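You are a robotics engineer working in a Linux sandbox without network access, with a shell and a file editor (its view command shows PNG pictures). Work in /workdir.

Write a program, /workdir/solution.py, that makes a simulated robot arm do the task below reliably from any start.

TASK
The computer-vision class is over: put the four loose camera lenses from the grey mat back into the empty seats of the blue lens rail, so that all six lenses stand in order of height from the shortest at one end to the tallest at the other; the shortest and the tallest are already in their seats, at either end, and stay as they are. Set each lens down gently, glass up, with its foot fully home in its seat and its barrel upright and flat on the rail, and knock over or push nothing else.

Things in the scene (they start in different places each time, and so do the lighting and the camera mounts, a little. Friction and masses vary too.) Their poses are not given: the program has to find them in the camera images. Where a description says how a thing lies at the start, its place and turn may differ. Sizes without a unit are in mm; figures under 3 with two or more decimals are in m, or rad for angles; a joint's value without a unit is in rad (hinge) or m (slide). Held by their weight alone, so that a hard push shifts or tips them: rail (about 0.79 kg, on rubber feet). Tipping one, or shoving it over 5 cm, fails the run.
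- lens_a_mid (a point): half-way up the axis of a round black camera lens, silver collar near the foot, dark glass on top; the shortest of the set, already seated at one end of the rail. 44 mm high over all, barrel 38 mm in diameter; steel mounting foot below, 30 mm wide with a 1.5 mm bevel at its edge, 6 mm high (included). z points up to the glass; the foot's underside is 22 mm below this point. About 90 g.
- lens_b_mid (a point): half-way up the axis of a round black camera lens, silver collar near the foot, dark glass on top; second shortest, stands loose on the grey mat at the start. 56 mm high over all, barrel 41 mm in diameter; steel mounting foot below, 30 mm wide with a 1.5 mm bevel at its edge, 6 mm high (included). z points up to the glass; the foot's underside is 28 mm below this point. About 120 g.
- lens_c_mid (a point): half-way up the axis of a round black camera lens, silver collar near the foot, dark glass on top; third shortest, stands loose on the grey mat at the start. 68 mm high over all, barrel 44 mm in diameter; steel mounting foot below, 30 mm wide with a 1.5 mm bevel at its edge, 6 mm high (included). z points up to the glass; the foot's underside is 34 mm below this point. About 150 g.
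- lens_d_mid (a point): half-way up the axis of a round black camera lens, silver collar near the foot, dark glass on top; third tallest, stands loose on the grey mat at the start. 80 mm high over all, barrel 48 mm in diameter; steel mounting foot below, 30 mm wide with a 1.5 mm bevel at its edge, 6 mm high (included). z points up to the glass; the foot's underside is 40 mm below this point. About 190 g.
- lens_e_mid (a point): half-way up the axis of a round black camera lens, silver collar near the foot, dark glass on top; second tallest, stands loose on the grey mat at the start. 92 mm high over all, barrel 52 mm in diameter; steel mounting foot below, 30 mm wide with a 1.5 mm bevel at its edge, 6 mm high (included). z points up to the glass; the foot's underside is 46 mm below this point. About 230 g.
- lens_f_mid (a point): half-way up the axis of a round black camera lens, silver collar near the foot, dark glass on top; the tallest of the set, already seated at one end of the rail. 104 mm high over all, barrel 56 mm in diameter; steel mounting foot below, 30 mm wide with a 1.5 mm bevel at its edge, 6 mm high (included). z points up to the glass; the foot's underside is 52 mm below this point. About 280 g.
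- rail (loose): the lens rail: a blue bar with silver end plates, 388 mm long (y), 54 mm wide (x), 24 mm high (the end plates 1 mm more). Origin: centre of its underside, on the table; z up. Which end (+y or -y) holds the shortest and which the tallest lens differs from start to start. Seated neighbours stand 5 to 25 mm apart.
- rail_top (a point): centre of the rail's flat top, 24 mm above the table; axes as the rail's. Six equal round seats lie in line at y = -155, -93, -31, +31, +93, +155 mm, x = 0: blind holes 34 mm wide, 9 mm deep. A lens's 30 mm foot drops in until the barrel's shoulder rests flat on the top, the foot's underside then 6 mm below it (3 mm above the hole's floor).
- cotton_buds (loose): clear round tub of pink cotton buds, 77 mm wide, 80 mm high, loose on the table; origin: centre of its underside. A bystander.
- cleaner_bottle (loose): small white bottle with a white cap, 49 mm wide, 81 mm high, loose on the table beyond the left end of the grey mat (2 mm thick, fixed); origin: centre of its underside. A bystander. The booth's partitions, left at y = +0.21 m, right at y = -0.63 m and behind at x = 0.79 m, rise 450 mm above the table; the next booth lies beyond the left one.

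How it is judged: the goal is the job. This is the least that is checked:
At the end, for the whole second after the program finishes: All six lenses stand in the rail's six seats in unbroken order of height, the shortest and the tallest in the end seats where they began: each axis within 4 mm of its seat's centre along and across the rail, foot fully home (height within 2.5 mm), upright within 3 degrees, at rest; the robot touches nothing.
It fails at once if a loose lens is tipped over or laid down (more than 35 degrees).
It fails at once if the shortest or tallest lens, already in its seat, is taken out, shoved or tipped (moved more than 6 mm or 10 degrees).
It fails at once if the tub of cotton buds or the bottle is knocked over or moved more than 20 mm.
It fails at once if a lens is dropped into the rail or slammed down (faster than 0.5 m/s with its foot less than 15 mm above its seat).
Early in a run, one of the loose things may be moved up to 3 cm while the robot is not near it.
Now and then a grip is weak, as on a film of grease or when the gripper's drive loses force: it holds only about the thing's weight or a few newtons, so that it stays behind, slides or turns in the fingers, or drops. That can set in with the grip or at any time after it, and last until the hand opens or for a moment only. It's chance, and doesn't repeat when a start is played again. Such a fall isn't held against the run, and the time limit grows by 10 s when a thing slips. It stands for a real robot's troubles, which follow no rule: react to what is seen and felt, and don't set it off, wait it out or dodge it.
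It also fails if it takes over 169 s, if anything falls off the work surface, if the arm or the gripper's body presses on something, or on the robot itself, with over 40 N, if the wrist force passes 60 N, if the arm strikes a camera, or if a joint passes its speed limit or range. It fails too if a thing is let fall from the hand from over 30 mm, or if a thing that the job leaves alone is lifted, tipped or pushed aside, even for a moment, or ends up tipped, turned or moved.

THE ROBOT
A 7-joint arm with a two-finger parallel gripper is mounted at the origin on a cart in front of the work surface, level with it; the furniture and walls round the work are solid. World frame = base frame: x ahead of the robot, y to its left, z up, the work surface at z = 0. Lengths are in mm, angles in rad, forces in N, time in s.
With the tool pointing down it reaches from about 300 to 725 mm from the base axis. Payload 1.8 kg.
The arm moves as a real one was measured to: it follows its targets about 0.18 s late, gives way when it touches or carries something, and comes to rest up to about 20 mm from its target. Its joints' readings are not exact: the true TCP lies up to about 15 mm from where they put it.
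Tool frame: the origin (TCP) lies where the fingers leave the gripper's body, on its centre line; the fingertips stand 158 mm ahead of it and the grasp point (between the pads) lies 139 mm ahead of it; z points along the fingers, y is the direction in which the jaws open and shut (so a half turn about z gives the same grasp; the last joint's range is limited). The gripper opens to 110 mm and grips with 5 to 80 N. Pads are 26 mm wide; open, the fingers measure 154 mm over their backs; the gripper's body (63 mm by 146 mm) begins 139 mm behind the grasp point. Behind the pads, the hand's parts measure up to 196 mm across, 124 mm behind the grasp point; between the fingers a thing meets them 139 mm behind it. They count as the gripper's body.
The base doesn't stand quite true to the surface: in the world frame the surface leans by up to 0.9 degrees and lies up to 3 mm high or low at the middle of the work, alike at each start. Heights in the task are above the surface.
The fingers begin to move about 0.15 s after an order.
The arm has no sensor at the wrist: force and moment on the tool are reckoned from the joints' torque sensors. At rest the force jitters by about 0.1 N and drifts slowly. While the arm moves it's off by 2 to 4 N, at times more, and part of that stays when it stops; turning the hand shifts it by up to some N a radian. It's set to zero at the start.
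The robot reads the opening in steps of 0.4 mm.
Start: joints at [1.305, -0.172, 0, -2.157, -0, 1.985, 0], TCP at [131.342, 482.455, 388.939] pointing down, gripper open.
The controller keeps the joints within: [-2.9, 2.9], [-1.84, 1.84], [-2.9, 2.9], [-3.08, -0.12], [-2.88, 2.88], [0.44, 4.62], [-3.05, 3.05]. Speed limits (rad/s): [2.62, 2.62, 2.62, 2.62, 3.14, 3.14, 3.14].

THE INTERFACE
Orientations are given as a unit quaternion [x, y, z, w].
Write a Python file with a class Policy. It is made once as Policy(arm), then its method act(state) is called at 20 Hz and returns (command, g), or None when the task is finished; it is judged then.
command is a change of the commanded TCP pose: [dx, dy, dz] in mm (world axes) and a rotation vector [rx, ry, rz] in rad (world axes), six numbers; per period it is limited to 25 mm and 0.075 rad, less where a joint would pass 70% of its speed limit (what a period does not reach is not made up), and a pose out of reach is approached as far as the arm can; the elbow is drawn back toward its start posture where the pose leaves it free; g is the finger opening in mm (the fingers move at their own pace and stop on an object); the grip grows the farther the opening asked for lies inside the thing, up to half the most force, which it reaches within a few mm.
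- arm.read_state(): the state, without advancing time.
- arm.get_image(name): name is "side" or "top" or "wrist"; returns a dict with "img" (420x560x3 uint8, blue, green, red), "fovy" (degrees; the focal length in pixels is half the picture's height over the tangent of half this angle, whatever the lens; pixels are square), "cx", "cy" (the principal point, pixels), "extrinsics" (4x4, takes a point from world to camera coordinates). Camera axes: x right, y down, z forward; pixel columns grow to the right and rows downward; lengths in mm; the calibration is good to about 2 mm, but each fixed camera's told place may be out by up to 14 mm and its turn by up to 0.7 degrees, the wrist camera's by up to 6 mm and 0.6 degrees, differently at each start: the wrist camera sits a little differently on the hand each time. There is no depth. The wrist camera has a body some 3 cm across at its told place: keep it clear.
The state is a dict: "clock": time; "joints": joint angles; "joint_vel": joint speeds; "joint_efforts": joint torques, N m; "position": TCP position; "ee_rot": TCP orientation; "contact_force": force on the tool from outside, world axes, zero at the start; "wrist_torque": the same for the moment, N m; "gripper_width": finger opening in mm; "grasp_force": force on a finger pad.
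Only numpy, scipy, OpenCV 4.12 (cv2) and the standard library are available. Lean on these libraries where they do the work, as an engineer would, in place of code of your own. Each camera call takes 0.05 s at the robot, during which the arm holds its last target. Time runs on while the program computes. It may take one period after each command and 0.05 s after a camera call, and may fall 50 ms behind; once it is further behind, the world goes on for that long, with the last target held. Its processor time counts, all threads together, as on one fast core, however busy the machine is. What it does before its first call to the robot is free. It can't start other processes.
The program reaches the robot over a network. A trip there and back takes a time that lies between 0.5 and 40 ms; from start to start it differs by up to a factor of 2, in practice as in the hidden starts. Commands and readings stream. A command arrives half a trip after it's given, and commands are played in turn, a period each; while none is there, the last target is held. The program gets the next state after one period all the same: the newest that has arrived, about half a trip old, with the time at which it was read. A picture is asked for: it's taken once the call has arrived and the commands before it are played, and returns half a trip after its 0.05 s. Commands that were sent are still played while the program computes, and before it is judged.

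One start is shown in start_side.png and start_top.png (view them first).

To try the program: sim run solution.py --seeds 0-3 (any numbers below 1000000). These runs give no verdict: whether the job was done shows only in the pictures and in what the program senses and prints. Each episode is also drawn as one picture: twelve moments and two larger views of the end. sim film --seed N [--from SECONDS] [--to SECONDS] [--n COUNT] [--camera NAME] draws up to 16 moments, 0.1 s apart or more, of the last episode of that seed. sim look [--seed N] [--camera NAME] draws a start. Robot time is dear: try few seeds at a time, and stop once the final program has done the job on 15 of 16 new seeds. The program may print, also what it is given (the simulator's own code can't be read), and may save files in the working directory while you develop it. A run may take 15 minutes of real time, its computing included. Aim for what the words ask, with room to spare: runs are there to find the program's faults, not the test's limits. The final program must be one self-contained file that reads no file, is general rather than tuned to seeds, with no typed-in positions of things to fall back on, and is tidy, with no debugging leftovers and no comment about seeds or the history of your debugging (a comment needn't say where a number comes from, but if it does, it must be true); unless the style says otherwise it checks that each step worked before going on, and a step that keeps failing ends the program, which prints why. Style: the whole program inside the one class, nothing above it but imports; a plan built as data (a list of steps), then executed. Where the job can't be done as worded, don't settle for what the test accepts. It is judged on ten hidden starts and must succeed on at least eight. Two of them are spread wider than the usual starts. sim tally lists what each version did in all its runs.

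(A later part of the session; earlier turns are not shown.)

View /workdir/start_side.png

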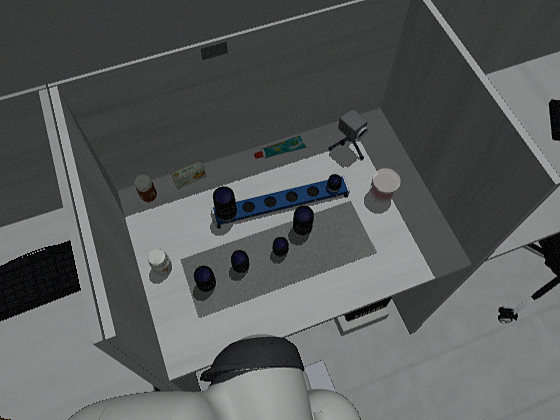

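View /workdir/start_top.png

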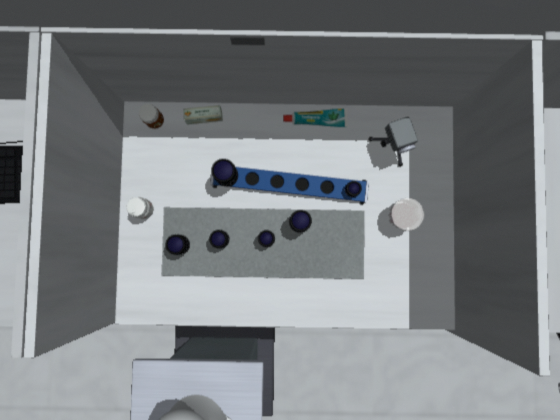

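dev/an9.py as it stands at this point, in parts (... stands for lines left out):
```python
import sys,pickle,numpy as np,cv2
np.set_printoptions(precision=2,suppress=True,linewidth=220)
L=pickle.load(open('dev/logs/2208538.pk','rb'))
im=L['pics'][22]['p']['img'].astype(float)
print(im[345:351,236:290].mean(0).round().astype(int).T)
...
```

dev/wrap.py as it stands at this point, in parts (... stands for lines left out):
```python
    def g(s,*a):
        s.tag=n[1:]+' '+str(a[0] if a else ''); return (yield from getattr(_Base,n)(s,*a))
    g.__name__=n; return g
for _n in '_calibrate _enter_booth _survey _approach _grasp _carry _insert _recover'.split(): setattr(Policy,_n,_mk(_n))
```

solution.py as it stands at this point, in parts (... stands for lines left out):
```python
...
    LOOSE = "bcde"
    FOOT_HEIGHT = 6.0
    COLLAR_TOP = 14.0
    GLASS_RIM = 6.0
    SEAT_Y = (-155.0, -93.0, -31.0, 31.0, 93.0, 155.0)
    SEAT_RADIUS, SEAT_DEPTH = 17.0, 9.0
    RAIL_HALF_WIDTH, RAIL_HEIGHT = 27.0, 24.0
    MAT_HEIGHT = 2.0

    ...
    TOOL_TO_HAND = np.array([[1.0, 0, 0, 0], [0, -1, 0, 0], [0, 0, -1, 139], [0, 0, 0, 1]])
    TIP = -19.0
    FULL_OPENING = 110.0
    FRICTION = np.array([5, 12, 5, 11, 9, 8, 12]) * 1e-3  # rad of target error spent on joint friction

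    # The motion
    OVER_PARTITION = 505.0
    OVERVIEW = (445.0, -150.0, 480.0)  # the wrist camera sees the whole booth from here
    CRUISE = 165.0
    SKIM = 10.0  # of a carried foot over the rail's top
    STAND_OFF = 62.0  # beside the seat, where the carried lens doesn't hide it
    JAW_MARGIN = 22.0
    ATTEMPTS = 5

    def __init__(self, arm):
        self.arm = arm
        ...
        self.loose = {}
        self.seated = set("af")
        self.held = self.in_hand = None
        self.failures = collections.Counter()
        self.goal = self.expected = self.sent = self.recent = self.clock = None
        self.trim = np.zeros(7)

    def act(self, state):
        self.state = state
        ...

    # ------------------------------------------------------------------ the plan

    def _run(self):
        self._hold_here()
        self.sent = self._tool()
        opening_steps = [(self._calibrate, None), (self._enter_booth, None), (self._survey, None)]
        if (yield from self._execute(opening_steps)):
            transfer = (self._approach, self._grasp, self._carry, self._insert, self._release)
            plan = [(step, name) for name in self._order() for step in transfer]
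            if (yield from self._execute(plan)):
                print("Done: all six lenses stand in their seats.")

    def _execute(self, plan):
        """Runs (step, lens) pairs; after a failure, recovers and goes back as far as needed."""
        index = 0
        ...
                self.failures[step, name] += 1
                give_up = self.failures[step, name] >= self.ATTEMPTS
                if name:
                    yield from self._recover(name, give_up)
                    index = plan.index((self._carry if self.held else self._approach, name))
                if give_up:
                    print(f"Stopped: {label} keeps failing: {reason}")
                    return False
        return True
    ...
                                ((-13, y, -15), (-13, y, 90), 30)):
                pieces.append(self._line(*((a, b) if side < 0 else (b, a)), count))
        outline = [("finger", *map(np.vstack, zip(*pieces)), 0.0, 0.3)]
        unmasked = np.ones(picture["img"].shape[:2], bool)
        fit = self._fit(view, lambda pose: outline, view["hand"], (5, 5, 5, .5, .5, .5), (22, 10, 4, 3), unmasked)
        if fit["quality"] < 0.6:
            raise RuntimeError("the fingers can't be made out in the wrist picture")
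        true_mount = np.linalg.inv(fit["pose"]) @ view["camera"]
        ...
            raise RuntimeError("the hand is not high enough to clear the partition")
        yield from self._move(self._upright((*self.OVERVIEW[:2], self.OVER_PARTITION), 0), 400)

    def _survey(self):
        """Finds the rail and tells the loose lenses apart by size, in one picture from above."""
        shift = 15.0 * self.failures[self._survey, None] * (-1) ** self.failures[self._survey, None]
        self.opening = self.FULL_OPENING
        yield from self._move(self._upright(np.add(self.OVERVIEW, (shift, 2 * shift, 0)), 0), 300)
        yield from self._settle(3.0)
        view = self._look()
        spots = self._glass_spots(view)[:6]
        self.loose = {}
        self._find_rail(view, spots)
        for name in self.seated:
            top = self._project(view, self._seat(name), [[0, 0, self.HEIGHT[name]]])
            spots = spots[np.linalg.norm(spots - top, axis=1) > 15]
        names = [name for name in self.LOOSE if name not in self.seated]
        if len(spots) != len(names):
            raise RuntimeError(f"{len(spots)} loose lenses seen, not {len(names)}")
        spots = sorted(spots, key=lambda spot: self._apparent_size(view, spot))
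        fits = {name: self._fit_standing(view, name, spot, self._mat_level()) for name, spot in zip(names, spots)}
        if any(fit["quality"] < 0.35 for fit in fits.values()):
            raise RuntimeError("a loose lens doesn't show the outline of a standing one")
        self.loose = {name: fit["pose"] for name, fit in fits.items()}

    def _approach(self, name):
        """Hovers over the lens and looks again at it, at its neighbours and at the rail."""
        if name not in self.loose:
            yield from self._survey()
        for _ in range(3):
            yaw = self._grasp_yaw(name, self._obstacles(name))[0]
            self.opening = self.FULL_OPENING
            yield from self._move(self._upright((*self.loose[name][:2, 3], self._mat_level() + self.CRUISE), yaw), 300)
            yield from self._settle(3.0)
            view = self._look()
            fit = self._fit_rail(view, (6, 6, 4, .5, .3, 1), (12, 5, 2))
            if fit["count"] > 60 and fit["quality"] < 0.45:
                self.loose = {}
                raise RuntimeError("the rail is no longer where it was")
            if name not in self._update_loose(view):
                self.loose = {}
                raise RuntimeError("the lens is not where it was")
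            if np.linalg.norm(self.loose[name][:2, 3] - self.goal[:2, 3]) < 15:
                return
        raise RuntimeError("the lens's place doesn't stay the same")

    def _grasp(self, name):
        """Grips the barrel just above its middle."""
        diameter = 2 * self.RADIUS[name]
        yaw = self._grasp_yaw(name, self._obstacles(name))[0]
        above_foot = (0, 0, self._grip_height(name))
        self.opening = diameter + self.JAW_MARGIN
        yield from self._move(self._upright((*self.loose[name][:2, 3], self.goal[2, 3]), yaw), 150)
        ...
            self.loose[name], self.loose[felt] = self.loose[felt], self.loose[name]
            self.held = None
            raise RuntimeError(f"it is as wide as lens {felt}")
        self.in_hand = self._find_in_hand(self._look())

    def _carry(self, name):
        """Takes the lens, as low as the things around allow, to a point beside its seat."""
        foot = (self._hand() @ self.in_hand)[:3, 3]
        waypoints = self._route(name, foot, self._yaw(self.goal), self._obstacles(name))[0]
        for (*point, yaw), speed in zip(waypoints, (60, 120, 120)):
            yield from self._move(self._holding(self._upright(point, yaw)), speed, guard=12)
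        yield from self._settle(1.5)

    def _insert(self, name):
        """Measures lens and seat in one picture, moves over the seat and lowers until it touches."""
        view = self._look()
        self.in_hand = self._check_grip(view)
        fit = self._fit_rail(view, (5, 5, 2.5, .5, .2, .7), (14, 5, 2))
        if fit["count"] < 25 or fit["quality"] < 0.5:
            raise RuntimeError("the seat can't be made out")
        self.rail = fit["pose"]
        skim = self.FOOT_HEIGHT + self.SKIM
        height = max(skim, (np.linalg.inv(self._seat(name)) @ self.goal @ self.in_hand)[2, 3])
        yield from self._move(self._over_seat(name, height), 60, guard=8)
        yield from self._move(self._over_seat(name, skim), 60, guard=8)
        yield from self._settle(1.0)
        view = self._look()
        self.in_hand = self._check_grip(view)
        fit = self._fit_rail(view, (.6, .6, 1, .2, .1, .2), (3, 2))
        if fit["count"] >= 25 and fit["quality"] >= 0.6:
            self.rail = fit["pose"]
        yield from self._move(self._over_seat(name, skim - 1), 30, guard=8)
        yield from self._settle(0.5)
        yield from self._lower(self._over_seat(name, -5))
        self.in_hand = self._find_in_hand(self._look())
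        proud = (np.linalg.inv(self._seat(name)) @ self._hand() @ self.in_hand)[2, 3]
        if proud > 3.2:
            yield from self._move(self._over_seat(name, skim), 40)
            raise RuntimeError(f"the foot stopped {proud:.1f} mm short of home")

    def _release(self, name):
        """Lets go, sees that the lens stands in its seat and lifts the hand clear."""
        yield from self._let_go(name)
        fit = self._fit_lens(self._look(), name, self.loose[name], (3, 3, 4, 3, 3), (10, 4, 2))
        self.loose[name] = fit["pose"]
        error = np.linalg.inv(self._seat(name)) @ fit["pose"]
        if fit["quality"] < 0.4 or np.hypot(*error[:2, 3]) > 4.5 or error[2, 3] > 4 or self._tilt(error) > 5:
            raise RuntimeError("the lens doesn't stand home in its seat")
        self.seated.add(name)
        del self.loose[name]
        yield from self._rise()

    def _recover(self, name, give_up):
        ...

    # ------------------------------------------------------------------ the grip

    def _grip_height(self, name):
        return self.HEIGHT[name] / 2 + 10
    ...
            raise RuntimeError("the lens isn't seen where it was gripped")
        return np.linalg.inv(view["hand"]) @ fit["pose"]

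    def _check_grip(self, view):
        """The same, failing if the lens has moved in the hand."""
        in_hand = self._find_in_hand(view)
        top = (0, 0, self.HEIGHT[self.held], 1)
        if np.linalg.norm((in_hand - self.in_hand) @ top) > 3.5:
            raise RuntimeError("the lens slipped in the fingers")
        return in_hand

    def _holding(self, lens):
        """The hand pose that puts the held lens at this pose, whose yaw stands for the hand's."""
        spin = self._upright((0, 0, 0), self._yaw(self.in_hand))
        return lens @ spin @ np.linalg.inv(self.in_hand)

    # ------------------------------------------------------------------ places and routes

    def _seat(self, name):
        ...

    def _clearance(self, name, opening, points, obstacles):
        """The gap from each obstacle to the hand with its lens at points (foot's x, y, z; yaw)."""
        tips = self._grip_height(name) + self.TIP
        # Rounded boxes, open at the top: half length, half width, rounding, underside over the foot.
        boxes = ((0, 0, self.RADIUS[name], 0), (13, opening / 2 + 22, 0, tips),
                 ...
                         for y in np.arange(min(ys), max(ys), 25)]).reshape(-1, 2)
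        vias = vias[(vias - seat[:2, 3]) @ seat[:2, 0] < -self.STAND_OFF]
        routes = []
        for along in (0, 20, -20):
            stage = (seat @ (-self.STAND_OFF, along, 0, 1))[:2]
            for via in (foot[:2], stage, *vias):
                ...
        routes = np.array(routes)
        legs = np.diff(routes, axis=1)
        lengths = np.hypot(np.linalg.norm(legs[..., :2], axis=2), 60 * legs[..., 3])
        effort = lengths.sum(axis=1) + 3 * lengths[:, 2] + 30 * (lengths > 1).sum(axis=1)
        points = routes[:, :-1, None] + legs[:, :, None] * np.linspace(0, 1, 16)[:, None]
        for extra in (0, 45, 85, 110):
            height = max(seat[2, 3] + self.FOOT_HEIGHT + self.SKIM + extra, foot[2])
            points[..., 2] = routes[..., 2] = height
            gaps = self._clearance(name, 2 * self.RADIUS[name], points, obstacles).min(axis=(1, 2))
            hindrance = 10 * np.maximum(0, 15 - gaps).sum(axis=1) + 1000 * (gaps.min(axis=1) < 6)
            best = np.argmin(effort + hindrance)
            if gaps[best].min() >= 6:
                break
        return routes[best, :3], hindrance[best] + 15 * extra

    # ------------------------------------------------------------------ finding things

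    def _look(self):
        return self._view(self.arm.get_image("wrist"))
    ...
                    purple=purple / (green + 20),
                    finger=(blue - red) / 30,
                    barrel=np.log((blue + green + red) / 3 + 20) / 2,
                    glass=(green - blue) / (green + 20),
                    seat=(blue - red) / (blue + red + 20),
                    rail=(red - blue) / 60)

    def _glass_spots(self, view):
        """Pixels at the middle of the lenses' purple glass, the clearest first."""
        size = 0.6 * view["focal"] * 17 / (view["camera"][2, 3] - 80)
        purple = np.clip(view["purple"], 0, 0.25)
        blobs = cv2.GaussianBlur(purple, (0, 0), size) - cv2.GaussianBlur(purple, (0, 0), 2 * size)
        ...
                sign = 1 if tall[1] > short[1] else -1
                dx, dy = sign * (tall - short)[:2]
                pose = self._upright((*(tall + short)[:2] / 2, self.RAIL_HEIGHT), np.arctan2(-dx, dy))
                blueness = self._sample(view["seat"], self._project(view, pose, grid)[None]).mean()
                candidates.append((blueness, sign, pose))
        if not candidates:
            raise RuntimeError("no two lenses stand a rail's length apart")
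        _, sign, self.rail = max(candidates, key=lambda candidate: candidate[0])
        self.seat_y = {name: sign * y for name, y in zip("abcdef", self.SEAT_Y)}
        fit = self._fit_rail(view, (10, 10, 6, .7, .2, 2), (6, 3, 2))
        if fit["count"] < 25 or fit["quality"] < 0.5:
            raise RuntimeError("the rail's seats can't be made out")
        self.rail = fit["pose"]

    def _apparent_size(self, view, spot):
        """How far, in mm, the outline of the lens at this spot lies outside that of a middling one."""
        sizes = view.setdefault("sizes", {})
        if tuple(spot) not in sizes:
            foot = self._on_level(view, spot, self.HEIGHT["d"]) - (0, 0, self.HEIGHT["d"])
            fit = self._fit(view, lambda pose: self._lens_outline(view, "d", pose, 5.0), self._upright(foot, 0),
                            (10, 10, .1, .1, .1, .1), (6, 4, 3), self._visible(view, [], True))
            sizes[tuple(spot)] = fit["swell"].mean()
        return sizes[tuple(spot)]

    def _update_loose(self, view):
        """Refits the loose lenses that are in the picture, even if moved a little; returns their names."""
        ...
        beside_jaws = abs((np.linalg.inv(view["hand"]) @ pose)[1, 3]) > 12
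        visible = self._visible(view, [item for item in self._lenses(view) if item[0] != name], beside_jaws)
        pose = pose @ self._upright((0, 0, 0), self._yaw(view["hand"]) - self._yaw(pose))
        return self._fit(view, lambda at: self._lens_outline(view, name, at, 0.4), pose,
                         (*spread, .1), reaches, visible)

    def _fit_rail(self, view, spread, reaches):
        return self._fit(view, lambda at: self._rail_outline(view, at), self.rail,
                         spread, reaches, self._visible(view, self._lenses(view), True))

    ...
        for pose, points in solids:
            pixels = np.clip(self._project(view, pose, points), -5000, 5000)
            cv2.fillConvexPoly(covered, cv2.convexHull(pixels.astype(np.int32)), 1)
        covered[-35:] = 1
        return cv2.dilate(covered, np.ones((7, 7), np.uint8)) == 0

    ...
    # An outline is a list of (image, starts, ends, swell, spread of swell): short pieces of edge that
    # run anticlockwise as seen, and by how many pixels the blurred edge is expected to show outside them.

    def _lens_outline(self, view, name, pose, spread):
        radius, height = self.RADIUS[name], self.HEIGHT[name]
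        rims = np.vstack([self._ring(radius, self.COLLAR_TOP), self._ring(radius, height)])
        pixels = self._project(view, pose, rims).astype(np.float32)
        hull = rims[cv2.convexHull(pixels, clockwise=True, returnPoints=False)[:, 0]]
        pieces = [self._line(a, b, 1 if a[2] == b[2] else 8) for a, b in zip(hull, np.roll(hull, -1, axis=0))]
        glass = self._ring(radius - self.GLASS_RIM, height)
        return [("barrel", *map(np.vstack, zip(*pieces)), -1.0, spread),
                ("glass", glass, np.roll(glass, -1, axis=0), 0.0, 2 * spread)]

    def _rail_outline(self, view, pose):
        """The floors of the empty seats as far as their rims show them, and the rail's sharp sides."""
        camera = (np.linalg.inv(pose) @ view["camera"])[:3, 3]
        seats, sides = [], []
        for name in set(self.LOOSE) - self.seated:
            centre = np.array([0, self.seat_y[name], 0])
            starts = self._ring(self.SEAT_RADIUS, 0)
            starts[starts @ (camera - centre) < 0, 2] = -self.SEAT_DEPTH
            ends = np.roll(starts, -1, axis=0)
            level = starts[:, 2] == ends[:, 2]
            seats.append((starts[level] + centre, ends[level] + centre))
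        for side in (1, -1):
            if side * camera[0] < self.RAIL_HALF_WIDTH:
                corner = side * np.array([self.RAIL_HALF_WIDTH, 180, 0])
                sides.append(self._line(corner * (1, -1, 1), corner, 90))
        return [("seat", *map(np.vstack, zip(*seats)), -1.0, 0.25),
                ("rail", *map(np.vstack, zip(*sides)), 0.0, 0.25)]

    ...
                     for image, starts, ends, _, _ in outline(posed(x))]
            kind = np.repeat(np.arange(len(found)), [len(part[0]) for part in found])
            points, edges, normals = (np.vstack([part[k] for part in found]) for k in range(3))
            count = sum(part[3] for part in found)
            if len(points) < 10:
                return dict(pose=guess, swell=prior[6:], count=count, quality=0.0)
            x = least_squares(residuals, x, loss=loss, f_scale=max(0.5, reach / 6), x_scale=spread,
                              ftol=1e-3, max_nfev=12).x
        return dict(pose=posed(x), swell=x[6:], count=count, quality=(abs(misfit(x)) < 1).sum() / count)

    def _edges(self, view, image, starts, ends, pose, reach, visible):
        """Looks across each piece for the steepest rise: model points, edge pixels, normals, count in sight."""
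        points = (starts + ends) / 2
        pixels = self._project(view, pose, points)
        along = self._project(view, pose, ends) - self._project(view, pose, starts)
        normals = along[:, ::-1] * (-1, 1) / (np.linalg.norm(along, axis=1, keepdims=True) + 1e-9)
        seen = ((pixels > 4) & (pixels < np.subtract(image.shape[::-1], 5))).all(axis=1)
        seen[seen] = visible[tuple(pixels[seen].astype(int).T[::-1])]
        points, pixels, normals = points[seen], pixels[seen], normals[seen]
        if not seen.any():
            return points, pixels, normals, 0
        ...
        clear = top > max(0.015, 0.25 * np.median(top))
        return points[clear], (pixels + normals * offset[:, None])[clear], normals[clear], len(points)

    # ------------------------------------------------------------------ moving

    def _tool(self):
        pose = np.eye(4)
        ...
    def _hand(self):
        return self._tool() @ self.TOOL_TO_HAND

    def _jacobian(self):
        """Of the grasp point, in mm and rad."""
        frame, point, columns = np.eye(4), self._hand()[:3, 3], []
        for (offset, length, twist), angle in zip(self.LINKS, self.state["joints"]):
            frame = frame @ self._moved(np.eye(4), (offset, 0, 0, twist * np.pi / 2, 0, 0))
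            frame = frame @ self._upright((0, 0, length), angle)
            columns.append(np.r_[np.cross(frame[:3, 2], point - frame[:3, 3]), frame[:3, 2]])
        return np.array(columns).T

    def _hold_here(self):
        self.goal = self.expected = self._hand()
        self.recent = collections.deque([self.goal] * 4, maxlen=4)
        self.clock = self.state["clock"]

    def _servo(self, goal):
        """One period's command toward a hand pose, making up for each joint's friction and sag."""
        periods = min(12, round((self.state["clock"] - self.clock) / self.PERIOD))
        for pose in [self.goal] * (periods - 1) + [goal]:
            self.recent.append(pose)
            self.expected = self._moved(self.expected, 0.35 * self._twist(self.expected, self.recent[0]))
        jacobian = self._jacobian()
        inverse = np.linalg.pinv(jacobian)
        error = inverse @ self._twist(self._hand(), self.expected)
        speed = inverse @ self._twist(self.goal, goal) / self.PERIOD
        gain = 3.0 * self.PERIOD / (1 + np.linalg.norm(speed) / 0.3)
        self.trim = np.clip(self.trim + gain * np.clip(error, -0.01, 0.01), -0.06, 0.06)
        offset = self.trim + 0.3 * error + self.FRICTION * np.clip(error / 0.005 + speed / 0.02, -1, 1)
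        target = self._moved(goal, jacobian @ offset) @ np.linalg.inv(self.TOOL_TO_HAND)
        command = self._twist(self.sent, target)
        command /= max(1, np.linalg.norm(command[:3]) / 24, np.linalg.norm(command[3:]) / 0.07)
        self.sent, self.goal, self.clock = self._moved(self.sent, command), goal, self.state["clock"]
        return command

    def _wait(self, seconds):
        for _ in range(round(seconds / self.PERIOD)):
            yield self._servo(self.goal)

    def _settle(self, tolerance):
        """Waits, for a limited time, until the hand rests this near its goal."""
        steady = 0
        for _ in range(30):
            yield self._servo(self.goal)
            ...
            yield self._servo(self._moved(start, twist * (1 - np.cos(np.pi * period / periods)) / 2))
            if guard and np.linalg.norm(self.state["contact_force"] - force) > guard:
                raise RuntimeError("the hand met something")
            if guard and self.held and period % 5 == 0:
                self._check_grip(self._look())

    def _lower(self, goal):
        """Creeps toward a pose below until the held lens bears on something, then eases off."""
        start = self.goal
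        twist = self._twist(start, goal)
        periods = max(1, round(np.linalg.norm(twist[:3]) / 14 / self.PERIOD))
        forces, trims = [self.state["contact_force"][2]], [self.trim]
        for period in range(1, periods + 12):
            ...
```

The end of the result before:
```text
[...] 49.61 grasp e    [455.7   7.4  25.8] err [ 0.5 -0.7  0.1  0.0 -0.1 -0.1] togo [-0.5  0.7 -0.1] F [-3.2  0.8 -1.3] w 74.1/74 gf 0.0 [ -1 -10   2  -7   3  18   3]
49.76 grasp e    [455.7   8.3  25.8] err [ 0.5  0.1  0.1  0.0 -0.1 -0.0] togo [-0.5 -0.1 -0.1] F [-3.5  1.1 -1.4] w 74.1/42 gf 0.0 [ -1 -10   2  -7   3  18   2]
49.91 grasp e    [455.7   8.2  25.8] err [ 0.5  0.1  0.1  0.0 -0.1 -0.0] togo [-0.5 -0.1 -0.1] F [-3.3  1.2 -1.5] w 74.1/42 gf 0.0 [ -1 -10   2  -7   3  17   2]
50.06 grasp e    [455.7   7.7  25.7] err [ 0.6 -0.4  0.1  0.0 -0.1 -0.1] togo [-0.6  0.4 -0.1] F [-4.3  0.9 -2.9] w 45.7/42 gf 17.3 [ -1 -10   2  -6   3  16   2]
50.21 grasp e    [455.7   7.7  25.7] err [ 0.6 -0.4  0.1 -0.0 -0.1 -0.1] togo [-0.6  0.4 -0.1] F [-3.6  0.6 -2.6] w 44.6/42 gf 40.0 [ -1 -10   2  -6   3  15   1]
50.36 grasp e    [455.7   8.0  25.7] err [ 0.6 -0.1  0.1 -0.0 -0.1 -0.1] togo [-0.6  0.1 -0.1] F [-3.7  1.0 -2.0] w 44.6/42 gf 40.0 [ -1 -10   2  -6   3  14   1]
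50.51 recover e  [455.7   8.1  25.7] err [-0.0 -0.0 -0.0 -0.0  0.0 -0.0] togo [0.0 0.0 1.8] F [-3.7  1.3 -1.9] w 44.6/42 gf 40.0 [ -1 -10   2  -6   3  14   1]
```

```bash
cd /workdir; cat > dev/ed1.py <<'E'
import re
s=open('solution.py').read()
def rep(a,b,n=1):
    global s
    assert s.count(a)>=1,a
    s=s.replace(a,b)
def fn(name,new):
    global s
    m=re.search(r'    def %s\(.*?(?=\n    def |\n    @|\n    # ----)'%name,s,re.S); assert m,name
    s=s[:m.start()]+new.strip('\n')+'\n'+s[m.end():] if new.strip() else s[:m.start()]+s[m.end()+1:]
E
cat > dev/e1.py <<'E'
exec(open('dev/ed1.py').read())
rep("GLASS_RIM = 6.0","GLASS_RIM, GLASS_RECESS = 5.4, 2.3")
rep("RAIL_HALF_WIDTH, RAIL_HEIGHT = 27.0, 24.0","BAR_HALF_WIDTH, BAR_CHAMFER, RAIL_HEIGHT = 25.0, 2.0, 24.0")
rep('''    FRICTION = np.array([5, 12, 5, 11, 9, 8, 12]) * 1e-3  # rad of target error spent on joint friction
''','''    PAD_GIVE = 3.0  # a firm grip reads this much under the barrel's diameter
    # The arm gives way like springs at the joints and at the flange (N, m, rad), against joint friction.
    JOINT_SPRINGS = np.diag([25, 32, 25, 17, 44, 23, 18.0])
    FLANGE_SPRINGS = np.diag([326, 326, 326, 17, 17, 17.0])
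    FLANGE = 222.5
    FRICTION = np.array([0.25, 0.93, 0.25, 0.75, 0.98, 0.75, 0.62])
''')
rep('''    SKIM = 10.0 ''','''    GRIP_HEIGHT = 50.0  # above the middle of every lens, and with the fingertips clear of the rail
    SKIM = 11.0 ''')
rep("    JAW_MARGIN = 22.0\n","    JAW_MARGIN = 22.0\n    NUDGES = ((0, 0), (0, 2.5), (0, -2.5), (2.5, 0), (-2.5, 0))  # of the aim at a seat that was missed\n")
rep("        self.trim = np.zeros(7)\n","        self.trim, self.drag = np.zeros(7), np.zeros(7)\n")
rep("        self.failures = collections.Counter()\n","        self.failures, self.misses = collections.Counter(), collections.Counter()\n")
fn('_run','''
    def _run(self):
        self._hold_here()
        self.sent = self._tool()
        opening_steps = [(self._calibrate, None), (self._enter_booth, None), (self._survey, None)]
        if (yield from self._execute(opening_steps)):
            transfer = (self._approach, self._reach, self._grip, self._carry, self._insert, self._release)
            plan = [(step, name) for name in self._order() for step in transfer]
            if (yield from self._execute(plan)):
                print("Done: all six lenses stand in their seats.")
''')
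rep('''                if name:
                    yield from self._recover(name, give_up)
                    index = plan.index((self._carry if self.held else self._approach, name))
''','''                if name:
                    resume = yield from self._recover(step, name, give_up)
                    index = plan.index((resume, name))
''')
fn('_survey','''
    def _survey(self):
        """Finds the rail and tells the loose lenses apart from high above, then measures the rail closely."""
        tries = sum(self.failures.values())
        shift = (0, 1, -1)[tries % 3] * np.array([15, 40, 0])
        self.opening, self.loose = self.FULL_OPENING, {}
        yield from self._move(self._upright(self.OVERVIEW + shift, 0), 300)
        yield from self._settle(4.0)
        view = self._look()
        spots = self._glass_spots(view, 80)[:6]
        self._find_rail(view, spots)
        for name in self.seated:
            top = self._project(view, self._seat(name), [[0, 0, self.HEIGHT[name]]])
            spots = spots[np.linalg.norm(spots - top, axis=1) > 15]
        names = [name for name in self.LOOSE if name not in self.seated]
        if len(spots) != len(names):
            raise RuntimeError(f"{len(spots)} loose lenses seen, not {len(names)}")
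        spots = sorted(spots, key=lambda spot: self._apparent_size(view, spot))
        fits = {name: self._fit_standing(view, name, spot, self._mat_level()) for name, spot in zip(names, spots)}
        if any(fit["quality"] < 0.3 for fit in fits.values()):
            raise RuntimeError("a loose lens doesn't show the outline of a standing one")

        # Things seem displaced alike between the hand's two postures, so the rail's shift holds for all.
        from_above = self.rail
        yield from self._move(self.rail @ self._upright((-14, 30, self.CRUISE), -np.pi / 2), 300)
        yield from self._settle(2.0)
        self._measure_rail(self._look(), (8, 8, 10, 1, .2, 1.5), 24)
        shift = self._upright(self.rail[:3, 3] - from_above[:3, 3], 0)
        self.loose = {name: shift @ fit["pose"] for name, fit in fits.items()}
''')
fn('_approach','''
    def _approach(self, name):
        """Hovers over the lens and looks again at it, at its neighbours and at the rail."""
        if name not in self.loose:
            yield from self._survey()
        for _ in range(3):
            yaw = self._grasp_yaw(name, self._obstacles(name))[0]
            self.opening = self.FULL_OPENING
            yield from self._move(self._upright((*self.loose[name][:2, 3], self._mat_level() + self.CRUISE), yaw), 300)
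            yield from self._settle(3.0)
            view = self._look()
            rail = self._fit_rail(view, self.rail, (6, 6, 4, .5, .3, 1), (12, 5, 2))
            if rail["count"] > 80 and rail["quality"] < 0.35:
                self.loose = {}
                raise RuntimeError("the rail is no longer where it was")
            self._update_neighbours(view, name)
            try:
                self.loose[name] = self._search_lens(view, name, self.loose[name])
            except RuntimeError:
                self.loose = {}
                raise
            if np.linalg.norm(self.loose[name][:2, 3] - self.goal[:2, 3]) < 18:
                return
        raise RuntimeError("the lens's place doesn't stay the same")
''')
fn('_grasp','''
    def _reach(self, name):
        """Lowers the open fingers round the barrel."""
        yaw = self._grasp_yaw(name, self._obstacles(name))[0]
        point = self._grip_point(name)
        self.opening = 2 * self.RADIUS[name] + self.JAW_MARGIN + 0.7 * self._tilt(self.loose[name])
        yield from self._move(self._upright((*point[:2], self.goal[2, 3]), yaw), 150)
        yield from self._move(self._upright(point, yaw), 140, guard=12)

    def _grip(self, name):
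        """Centres the fingers on the barrel, closes them and checks what they hold."""
        yield from self._settle(2.0)
        self.loose[name] = self._search_lens(self._look(), name, self.loose[name])
        yield from self._move(self._upright(self._grip_point(name), self._yaw(self.goal)), 40, guard=12)
        yield from self._settle(1.0)
        self.opening = 2 * self.RADIUS[name] - 12
        yield from self._wait(0.7)
        diameter = self.state["gripper_width"] + self.PAD_GIVE
        felt = min(self.loose, key=lambda other: abs(2 * self.RADIUS[other] - diameter))
        if felt != name and abs(2 * self.RADIUS[felt] - diameter) < 1 and self.state["grasp_force"] > 35:
            self.loose[name], self.loose[felt] = self.loose[felt], self.loose[name]
            raise RuntimeError(f"it is as wide as lens {felt}")
        view = self._look()
        self.in_hand = np.linalg.inv(view["hand"]) @ self._search_lens(view, name, self.loose[name])
        self.held = name
        self._check_grip(view)
''')
fn('_carry','''
    def _carry(self, name):
        """Takes the lens, as low as the things around allow, to a point beside its seat."""
        for goal, speed in zip(self._waypoints(name), (70, 130, 130)):
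            yield from self._move(goal, speed, guard=12)
        yield from self._settle(1.5)
''')
fn('_insert','''
    def _insert(self, name):
        """Measures lens and seat in one picture, moves over the seat and lowers until it touches."""
        view, beside = self._look(), self.goal
        self.in_hand = self._check_grip(view)
        self._measure_rail(view, (5, 5, 2, .3, .2, .5), 22)
        skim = self.FOOT_HEIGHT + self.SKIM
        height = self._off_seat(name, beside @ self.in_hand)[2, 3]
        height = height if height > skim + 15 else skim
        yield from self._move(self._over_seat(name, height), 70, guard=8)
        if height > skim:
            yield from self._move(self._over_seat(name, skim), 70, guard=8)
        yield from self._settle(0.7)
        self._check_grip(self._look())
        yield from self._lower(self._over_seat(name, -5))
        self._check_grip(self._look())
        proud = self._off_seat(name, self._hand() @ self.in_hand)[2, 3]
        if proud > 3.2:
            yield from self._move(self._over_seat(name, height), 50)
            yield from self._move(beside, 70, guard=8)
            self.misses[name] += 1
            raise RuntimeError(f"the foot stopped {proud:.1f} mm short of home")
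''')
fn('_release','''
    def _release(self, name):
        """Lets go, sees that the lens stands in its seat and lifts the hand clear."""
        yield from self._let_go(name, self.JAW_MARGIN)
        self.loose[name] = self._search_lens(self._look(), name, self.loose[name])
        if not self._is_home(name):
            raise RuntimeError("the lens doesn't stand home in its seat")
        self.seated.add(name)
        del self.loose[name]
        yield from self._rise()
''')
fn('_recover','''
    def _recover(self, step, name, give_up):
        """Brings hand and lens into a known state after a failed step; returns the step to go on with."""
        self._hold_here()
        if self.held:
            try:
                self._check_grip(self._look())
                firm = True
            except RuntimeError:
                firm = False
            if firm and not give_up and self.failures[step, name] != 3:
                return self._carry
            try:
                yield from self._set_down(name)
                if self._is_home(name):
                    return self._release
                if not firm and not give_up:
                    return self._grip
            except RuntimeError as reason:
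                print(f"{self.state['clock']:.1f} s: setting down {name} failed: {reason}")
                self._hold_here()
            yield from self._let_go(name, self.JAW_MARGIN)
            if firm:
                self.loose = {}
        elif self.opening < 2 * self.RADIUS[name] + self.JAW_MARGIN:
            yield from self._let_go(name, self.JAW_MARGIN)
        yield from self._rise()
        return self._approach

    def _set_down(self, name):
        """Stands the held lens upright on whatever lies below and opens the fingers just enough to free it."""
        self._find_in_hand()
        foot, yaw = (self._hand() @ self.in_hand)[:3, 3], self._yaw(self.goal)
        floor = np.r_[foot[:2], self._mat_level() - 10, yaw]
        if self._clearance(name, 2 * self.RADIUS[name], floor, self._obstacles(name)).min() < -3:
            yield from self._move(self._waypoints(name)[-1], 130)
            self._find_in_hand()
            foot, yaw = (self._hand() @ self.in_hand)[:3, 3], self._yaw(self.goal)
        skim = self.rail[2, 3] + self.SKIM
        if self._tilt(self.in_hand) > 4 or foot[2] > skim + 5:
            yield from self._move(self._holding(self._upright((*foot[:2], min(foot[2] + 3, skim)), yaw)), 70)
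        yield from self._lower(self._holding(self._upright((*foot[:2], floor[2]), yaw)))
        self._find_in_hand()
        yield from self._let_go(name, 8)
        self.loose[name] = self._search_lens(self._look(), name, self.loose[name])
''')
fn('_grip_height','''
    def _grip_point(self, name):
        return (self.loose[name] @ (0, 0, self.GRIP_HEIGHT, 1))[:3]
''')
fn('_close','')
fn('_let_go','''
    def _let_go(self, name, margin):
        if self.held:
            self.loose[name], self.held = self._hand() @ self.in_hand, None
        self.opening = 2 * self.RADIUS[name] + margin
        yield from self._wait(0.45)
''')
fn('_find_in_hand','''
    def _find_in_hand(self):
        """Finds a held lens again that may have slid or turned a long way."""
        view = self._look()
        if self.state["gripper_width"] < 2 * self.RADIUS[self.held] - 9:
            raise RuntimeError("the fingers are empty")
        self.in_hand = np.linalg.inv(view["hand"]) @ self._search_lens(view, self.held, view["hand"] @ self.in_hand)

    def _feel_grip(self):
        if self.state["grasp_force"] < 28:
            raise RuntimeError(f"the grip has weakened to {self.state['grasp_force']:.0f} N")
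''')
fn('_check_grip','''
    def _check_grip(self, view):
        """Fails unless the lens is held firmly, straight and where it was; returns its pose in the hand."""
        self._feel_grip()
        before = view["hand"] @ self.in_hand
        fit = self._fit_lens(view, self.held, before, (3, 1, 4, .5, 1), (8, 2))
        top = [[0, 0, self.HEIGHT[self.held]]]
        shift = np.linalg.norm(self._project(view, fit["pose"], top) - self._project(view, before, top))
        if fit["quality"] < 0.45 or shift > 2.5:
            raise RuntimeError("the lens slipped in the fingers")
        if self._tilt(self.in_hand) > 6:
            raise RuntimeError("the lens is askew in the fingers")
        return np.linalg.inv(view["hand"]) @ fit["pose"]
''')
fn('_over_seat','''
    def _off_seat(self, name, pose):
        return np.linalg.inv(self._seat(name)) @ pose

    def _is_home(self, name):
        error = self._off_seat(name, self.loose[name])
        return np.hypot(*error[:2, 3]) < 5 and error[2, 3] < 4 and self._tilt(error) < 5

    def _over_seat(self, name, height):
        """The hand pose with the jaws across the rail and the lens this far above home."""
        nudge = self.NUDGES[self.misses[name] % len(self.NUDGES)]
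        return self._holding(self._seat(name) @ self._upright((*nudge, height), -np.pi / 2))

    def _waypoints(self, name):
        """The hand poses that take the held lens from where it is to beside its seat."""
        foot = (self._hand() @ self.in_hand)[:3, 3]
        route = self._route(name, foot, self._yaw(self.goal), self._obstacles(name))[0]
        return [self._holding(self._upright(point, yaw)) for *point, yaw in route]
''')
rep("self._grip_height(name) + self.TIP","self.GRIP_HEIGHT + self.TIP")
rep("for along in (0, 20, -20):","for along in (28, 15, 42):")
rep('''        effort = lengths.sum(axis=1) + 3 * lengths[:, 2] + 30 * (lengths > 1).sum(axis=1)
''','''        effort = lengths.sum(axis=1) + 30 * (lengths > 1).sum(axis=1) + 3 * abs(lengths[:, 2] - lengths[0, 2])
''')
rep('''            gaps = self._clearance(name, 2 * self.RADIUS[name], points, obstacles).min(axis=(1, 2))
            hindrance = 10 * np.maximum(0, 15 - gaps).sum(axis=1) + 1000 * (gaps.min(axis=1) < 6)
            best = np.argmin(effort + hindrance)
            if gaps[best].min() >= 6:
                break
''','''            gaps = self._clearance(name, 2 * self.RADIUS[name], points, obstacles)
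            least = np.minimum(6, gaps[0, 0, 0] - 0.5)
            gaps = gaps.min(axis=(1, 2))
            blocked = (gaps < least).any(axis=1)
            hindrance = 10 * np.maximum(0, 15 - gaps).sum(axis=1) + 1000 * blocked
            best = np.argmin(effort + hindrance)
            if not blocked[best]:
                break
''')
rep('''                    glass=(green - blue) / (green + 20),
                    seat=(blue - red) / (blue + red + 20),
''','''                    glass=(green - blue) / 60,
                    floor=(blue - red) / (blue + red + 20),
                    rim=(blue - red) / 60,
''')
rep('''def _glass_spots(self, view):
        """Pixels at the middle of the lenses' purple glass, the clearest first."""
        size = 0.6 * view["focal"] * 17 / (view["camera"][2, 3] - 80)''','''def _glass_spots(self, view, level):
        """Pixels at the middle of the purple glass of lenses about this high, the clearest first."""
        size = 0.6 * view["focal"] * 17 / (view["camera"][2, 3] - level)''')
rep('view["seat"]','view["floor"]')
rep('''        fit = self._fit_rail(view, (10, 10, 6, .7, .2, 2), (6, 3, 2))
        if fit["count"] < 25 or fit["quality"] < 0.5:
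            raise RuntimeError("the rail's seats can't be made out")
        self.rail = fit["pose"]
''','''        self._measure_rail(view, (10, 10, 6, .7, .2, 2), 14)

    def _measure_rail(self, view, spread, search):
        """Slides the rail's outline up to this many mm to where it matches best, and fits it there."""
        visible = self._visible(view, self._lenses(view), True)
        parts = self._rail_outline(view, self.rail)
        steps = np.arange(-search, search + 1, 2)
        shifts = np.array(list(itertools.product(steps, steps, (0,))))
        match = 0
        for image, starts, ends, _, _ in parts:
            if len(starts):
                points = ((starts + ends) / 2 + shifts[:, None]).reshape(-1, 3)
                pixels = self._project(view, self.rail, points).reshape(len(shifts), -1, 2)
                across = 2 * self._normals(view, self.rail, starts, ends)
                rise = self._sample(view[image], pixels + across) - self._sample(view[image], pixels - across)
                match = match + (np.clip(rise, -0.25, 0.25) * self._in_sight(visible, pixels)).sum(axis=1)
        fit = self._fit_rail(view, self.rail @ self._upright(shifts[np.argmax(match)], 0), spread, (5, 3, 2))
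        if fit["counts"][0] < 8 or fit["quality"] < 0.5:
            raise RuntimeError("the rail's seats can't be made out")
        self.rail = fit["pose"]
''')
fn('_update_loose','''
    def _update_neighbours(self, view, target):
        """Refits the other loose lenses that are in the picture, even if they were moved a little."""
        spots = self._glass_spots(view, 80)[:8]
        for name, pose in self.loose.items():
            spot = self._own_spot(view, spots, name, pose)
            if name != target and spot is not None:
                fit = self._fit_standing(view, name, spot, pose[2, 3])
                if fit["quality"] > 0.5 and fit["count"] > 50:
                    self.loose[name] = fit["pose"]

    def _own_spot(self, view, spots, name, pose):
        """The clearest spot near where this lens's glass should show that isn't nearer to another's."""
        poses = {**dict(self._lenses(view)), name: pose}
        tops = {other: (at @ (0, 0, self.HEIGHT[other], 1))[:3] for other, at in poses.items()}
        for spot in spots:
            distances = {other: np.linalg.norm(self._on_level(view, spot, top[2]) - top) for other, top in tops.items()}
            if distances[name] < 48 and min(distances, key=distances.get) == name:
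                return spot
        return None

    def _search_lens(self, view, name, guess):
        """The pose of a lens near the guess: first its glass is found, then which way its barrel points."""
        height = self.HEIGHT[name]
        level = (guess @ (0, 0, height, 1))[2]
        spot = self._own_spot(view, self._glass_spots(view, level), name, guess)
        if spot is None:
            raise RuntimeError("the lens isn't where it was")
        start = self._upright(self._on_level(view, spot, level) - (0, 0, height), self._yaw(view["hand"]))
        glass = self._lens_outline(view, name, start, 0.3)[1:]
        start = self._fit(view, lambda at: glass, start, (10, 10, 25, .1, .1, .1), (12, 5, 3),
                          self._visible(view, [], False))["pose"]
        best = self._fit_lens(view, name, start, (4, 4, 6, 1, 1), (6, 3, 2))
        if best["quality"] < 0.8:
            for lean, way in itertools.product(np.radians((10, 25)), np.arange(8) * np.pi / 4):
                turn = self._moved(np.eye(4), (0, 0, height, lean * np.cos(way), lean * np.sin(way), 0))
                fit = self._fit_lens(view, name, start @ turn @ self._upright((0, 0, -height), 0),
                                     (10, 10, 8, 6, 6), (7, 2))
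                if fit["quality"] > best["quality"] + 0.1:
                    best = fit
        if best["quality"] < 0.45:
            raise RuntimeError("the lens's outline can't be made out")
        return best["pose"]
''')
rep("self._lens_outline(view, name, at, 0.4)","self._lens_outline(view, name, at, 0.3)")
rep('''def _fit_rail(self, view, spread, reaches):
        return self._fit(view, lambda at: self._rail_outline(view, at), self.rail,''','''def _fit_rail(self, view, pose, spread, reaches):
        return self._fit(view, lambda at: self._rail_outline(view, at), pose,''')
fn('_lens_outline','''
    def _lens_outline(self, view, name, pose, spread):
        """The black barrel and the glass; close up without the top ring, which may shine."""
        radius, height = self.RADIUS[name], self.HEIGHT[name]
        rims = np.vstack([self._ring(radius, self.COLLAR_TOP), self._ring(radius, height)])
        pixels = self._project(view, pose, rims).astype(np.float32)
        hull = rims[cv2.convexHull(pixels, clockwise=True, returnPoints=False)[:, 0]]
        close_up = view["camera"][2, 3] - pose[2, 3] < 320
        pieces = [self._line(a, b, 1 if a[2] == b[2] else 12) for a, b in zip(hull, np.roll(hull, -1, axis=0))
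                  if not (close_up and a[2] == b[2] == height and (hull[:, 2] < height).any())]
        glass = self._ring(radius - self.GLASS_RIM, height - self.GLASS_RECESS, 72)
        return [("barrel", *map(np.vstack, zip(*pieces)), -1.0, spread),
                ("glass", glass, np.roll(glass, -1, axis=0), 0.0, spread / 3)]
''')
fn('_rail_outline','''
    def _rail_outline(self, view, pose):
        """The near rims of the empty seats, the far edges of their floors and the bar's free sides."""
        camera = (np.linalg.inv(pose) @ view["camera"])[:3, 3]
        centres = np.array([(0, self.seat_y[name], 0) for name in self.LOOSE if name not in self.seated])
        ring = self._ring(self.SEAT_RADIUS, 0)
        starts, ends = ring + centres[:, None], np.roll(ring, -1, axis=0) + centres[:, None]
        near = ((camera - starts) * ring).sum(axis=2) > 0
        down = (0, 0, -self.SEAT_DEPTH)
        corner = np.array([self.BAR_HALF_WIDTH, 180, -self.BAR_CHAMFER])
        sides = [self._line(corner * (side, -side, 1), corner * (side, side, 1), 60)
                 for side in (1, -1) if side * camera[0] < self.BAR_HALF_WIDTH]
        return [("rim", starts[near], ends[near], 0.0, 0.05),
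                ("floor", starts[~near] + down, ends[~near] + down, -1.0, 0.7),
                ("rail", *map(np.vstack, zip(*sides)), 0.0, 0.5)]
''')
rep('''            count = sum(part[3] for part in found)
            if len(points) < 10:
                return dict(pose=guess, swell=prior[6:], count=count, quality=0.0)
''','''            counts = [part[3] for part in found]
            if len(points) < 10:
                return dict(pose=guess, swell=prior[6:], counts=counts, count=sum(counts), quality=0.0)
''')
rep('''return dict(pose=posed(x), swell=x[6:], count=count, quality=(abs(misfit(x)) < 1).sum() / count)''','''return dict(pose=posed(x), swell=x[6:], counts=counts, count=sum(counts),
                    quality=(abs(misfit(x)) < 1.2).sum() / sum(counts))''')
rep('''        along = self._project(view, pose, ends) - self._project(view, pose, starts)
        normals = along[:, ::-1] * (-1, 1) / (np.linalg.norm(along, axis=1, keepdims=True) + 1e-9)
        seen = ((pixels > 4) & (pixels < np.subtract(image.shape[::-1], 5))).all(axis=1)
        seen[seen] = visible[tuple(pixels[seen].astype(int).T[::-1])]
''','''        normals = self._normals(view, pose, starts, ends)
        seen = self._in_sight(visible, pixels)
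''')
rep('''    # ------------------------------------------------------------------ moving
''','''    def _normals(self, view, pose, starts, ends):
        along = self._project(view, pose, ends) - self._project(view, pose, starts)
        return along[:, ::-1] * (-1, 1) / (np.linalg.norm(along, axis=1, keepdims=True) + 1e-9)

    @staticmethod
    def _in_sight(visible, pixels):
        columns, rows = np.moveaxis(pixels.astype(int), -1, 0)
        return visible[np.clip(rows, 0, visible.shape[0] - 1), np.clip(columns, 0, visible.shape[1] - 1)]

    # ------------------------------------------------------------------ moving
''')
rep("covered[-35:] = 1","covered[-35:] = covered[0] = covered[:, 0] = covered[:, -1] = 1")
rep('''        unmasked = np.ones(picture["img"].shape[:2], bool)
''','')
rep("(22, 10, 4, 3), unmasked)","(22, 10, 4, 3),\n                        self._visible(view, [], False))")
fn('_jacobian','''
    def _jacobian(self):
        """Of the grasp point, in mm and rad."""
        frame, axes, origins = np.eye(4), [], []
        for (offset, length, twist), angle in zip(self.LINKS, self.state["joints"]):
            frame = frame @ self._moved(np.eye(4), (offset, 0, 0, twist * np.pi / 2, 0, 0))
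            frame = frame @ self._upright((0, 0, length), angle)
            axes.append(frame[:3, 2])
            origins.append(frame[:3, 3])
        return np.c_[np.cross(axes, self._hand()[:3, 3] - origins), axes].T

    def _stiffness(self, jacobian):
        """N m at the joints for each rad by which they fall short of their targets."""
        linear = jacobian[:3] + np.cross(jacobian[3:].T, self.FLANGE * self._hand()[:3, 2]).T
        at_flange = np.vstack([linear / 1000, jacobian[3:]])
        return self.JOINT_SPRINGS + at_flange.T @ self.FLANGE_SPRINGS @ at_flange
''')
fn('_servo','''
    def _servo(self, goal):
        """One period's command toward a hand pose.

        The hand is held to the path that a lagging arm without friction would take. The trim makes up
        for the sag; the drag, between -1 and 1, remembers which way each joint's friction must be beaten.
        """
        periods = min(12, round((self.state["clock"] - self.clock) / self.PERIOD))
        for pose in [self.goal] * (periods - 1) + [goal]:
            self.recent.append(pose)
            self.expected = self._moved(self.expected, 0.3 * self._twist(self.expected, self.recent[0]))
        jacobian = self._jacobian()
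        inverse = np.linalg.pinv(jacobian)
        speed_error = 0.3 * self._twist(self.expected, self.recent[1]) / self.PERIOD - jacobian @ self.state["joint_vel"]
        error = inverse @ (self._twist(self._hand(), self.expected) + 0.14 * speed_error)
        step = inverse @ self._twist(self.goal, goal)
        gain = 2.5 * self.PERIOD / (1 + np.linalg.norm(step) / self.PERIOD)
        self.trim = np.clip(self.trim + gain * np.clip(error, -0.008, 0.008), -0.06, 0.06)
        self.drag = np.clip(0.92 * self.drag + 2000 * step + 120 * error, -1, 1)
        offset = self.trim + 0.5 * error + np.linalg.solve(self._stiffness(jacobian), 0.85 * self.FRICTION * self.drag)
        target = self._moved(goal, jacobian @ offset) @ np.linalg.inv(self.TOOL_TO_HAND)
        command = self._twist(self.sent, target)
        command /= max(1, np.linalg.norm(command[:3]) / 24, np.linalg.norm(command[3:]) / 0.07)
        self.sent, self.goal, self.clock = self._moved(self.sent, command), goal, self.state["clock"]
        return command
''')
rep('''            if guard and self.held and period % 5 == 0:
                self._check_grip(self._look())
''','''            if guard and self.held:
                self._feel_grip()
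                if period % 5 == 0:
                    self._check_grip(self._look())
''')
rep("/ 14 / self.PERIOD","/ 12 / self.PERIOD")
fn('_ring','''
    def _ring(radius, z, count=48):
        angles = np.linspace(0, 2 * np.pi, count, endpoint=False)
        return np.c_[radius * np.cos(angles), radius * np.sin(angles), np.full(count, float(z))]
''')
open('solution.py','w').write(s)
E
python3 dev/e1.py && sed -i "s/_approach _grasp _carry _insert _recover/_approach _reach _grip _carry _insert _set_down/" dev/wrap.py
cat > dev/off2.py <<'E'
import sys,pickle,numpy as np,cv2,time
sys.path.insert(0,'/workdir');from solution import Policy as P
np.set_printoptions(precision=2,suppress=True,linewidth=220)
L=pickle.load(open('dev/logs/2208538.pk','rb'))
class Q(P):
    def _fit(s,*a):
        s.last=super()._fit(*a);s.n+=1;return s.last
def load(k):
    p=Q(None);p.n=0;p.__dict__.update(L['pics'][k]['snap']);return p,p._view(L['pics'][k]['p'])
p,v=load(1);sp=p._glass_spots(v,80)[:6];p._find_rail(v,sp);print(p.rail[:3,3],p.last['swell'],[round(p._apparent_size(v,x),2) for x in sp])
for k in (15,24,32,34):
    p,v=load(k);t=time.time();p._measure_rail(v,(8,8,10,1,.2,1.5),24);f=p.last;print(k,p.rail[:3,3],p.rail[2,:2]*57,f['swell'],f['counts'],f['quality'],time.time()-t)
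for k,n in [(2,'e'),(3,'e'),(4,'e'),(9,'e'),(11,'e'),(15,'e'),(21,'e'),(22,'e'),(23,'e'),(24,'e'),(25,'e'),(26,'e'),(29,'e'),(30,'e'),(31,'e'),(33,'e'),(34,'d'),(35,'d'),(36,'c'),(37,'c')]:
    p,v=load(k);g=v['hand']@p.in_hand if p.held else p.loose['e']
    if n!='e': p.loose={n:p._upright((*g[:2,3],-6),0)};g=p.loose[n]
    t=time.time();r=p._search_lens(v,n,g);h=np.linalg.inv(v['hand'])@r;print(k,r[:3,3],h[:3,3],h[:2,2]*57,p.last['swell'],'%.2f'%p.last['quality'],p.last['counts'],p.n,'%.2f'%(time.time()-t))
E
python3 dev/off2.py
```

```text
[ 592.02 -139.32   25.08] [-0.04 -1.53 -0.96] [np.float64(-0.72), np.float64(-2.12), np.float64(0.81), np.float64(-2.9), np.float64(-2.81), np.float64(2.7)]
15 [ 595.19 -126.14   17.41] [ 0.08 -0.29] [ 0.01 -0.2   0.11] [29, 27, 4] 0.8166666666666667 0.05264925956726074
24 [ 594.76 -126.6    14.58] [ 0.08 -0.16] [-0.01 -0.9  -0.27] [46, 70, 54] 0.9823529411764705 0.06333279609680176
32 [ 594.8  -124.87   11.63] [0.1  0.35] [ 0.   -0.73 -0.14] [46, 50, 46] 0.971830985915493 0.054990291595458984
34 [ 596.72 -125.87   23.37] [ 0.25 -0.93] [ 0.01 -0.43  0.24] [68, 76, 36] 0.9777777777777777 0.049536943435668945
2 [ 423.06 -299.63   -9.09] [  -9.66    4.89 -173.98] [-1.65  0.1 ] [-0.4  -0.05] 0.88 [72, 72] 2 0.07
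3 [ 424.17 -297.44   -6.67] [ -5.09  -2.81 -63.88] [-1.67  0.34] [-0.24 -0.07] 0.99 [44, 72] 2 0.09
4 [ 424.53 -298.18   -5.34] [  0.46   0.51 -54.94] [-1.96 -0.11] [-0.48 -0.05] 0.90 [43, 72] 2 0.09
9 [ 420.98 -292.39   28.84] [  0.7    0.52 -55.07] [-2.16 -0.07] [-0.6  -0.04] 0.93 [43, 72] 2 0.08
11 [ 449.69 -271.25   32.37] [  0.64   0.54 -55.17] [-2.15 -0.11] [-0.56 -0.05] 0.90 [43, 58] 2 0.07
15 [ 515.96 -221.77   33.19] [  0.71   0.53 -55.11] [-2.22 -0.09] [-0.59 -0.04] 0.92 [43, 72] 2 0.07
21 [ 574.63 -220.45   32.41] [  1.31   1.09 -54.96] [-2.53 -0.47] [-0.47 -0.06] 0.92 [26, 72] 2 0.10
22 [ 582.74 -220.15   32.68] [  1.81   0.88 -54.71] [-2.79 -0.35] [-0.53 -0.06] 0.93 [26, 72] 2 0.09
23 [ 584.36 -224.33   34.59] [  1.86   0.79 -54.73] [-2.83 -0.28] [-0.46 -0.06] 0.92 [24, 72] 2 0.10
24 [ 581.64 -222.46    6.9 ] [  -4.04  -11.39 -165.69] [-1.38  1.21] [-0.67 -0.02] 0.91 [55, 72] 2 0.08
25 [ 581.67 -220.21    8.9 ] [ -5.83  -7.91 -65.65] [-1.68  0.89] [-0.23 -0.09] 1.00 [21, 72] 2 0.07
26 [ 582.73 -218.05    7.86] [ -5.04  -0.01 -60.52] [-1.02  0.28] [-0.65 -0.04] 0.89 [19, 72] 2 0.08
29 [ 583.81 -218.44    8.38] [ -4.75  -0.38 -64.52] [-1.26  0.62] [-0.51 -0.06] 0.89 [21, 72] 2 0.08
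30 [ 584.13 -218.74    7.95] [ -3.95  -0.03 -78.35] [-1.47  0.38] [-0.51 -0.06] 0.90 [21, 72] 2 0.10
31 [ 583.39 -219.72    8.6 ] [ -2.16   0.93 -81.37] [-2.37 -0.4 ] [-0.33 -0.07] 0.94 [23, 72] 2 0.09
33 [ 580.55 -219.34    8.75] [ -8.24  -9.21 -78.35] [-1.45  1.01] [-0.26 -0.08] 1.00 [22, 72] 2 0.09
34 [454.81  -1.4  -15.06] [ -11.74    3.03 -175.94] [-1.71 -0.28] [-0.42 -0.05] 0.89 [72, 72] 2 0.09
35 [453.96   0.81  -9.46] [ -6.73  -1.47 -52.41] [-1.67 -0.38] [-0.24 -0.08] 0.85 [44, 72] 2 0.10
36 [ 416.81 -378.45   -9.77] [   6.23   -6.49 -170.93] [-2.43  0.26] [-0.31 -0.07] 0.88 [72, 72] 2 0.08
37 [ 417.92 -375.95   -6.45] [ -0.07  -2.79 -39.7 ] [-2.02  0.55] [-0.13 -0.1 ] 0.95 [44, 72] 2 0.10
```

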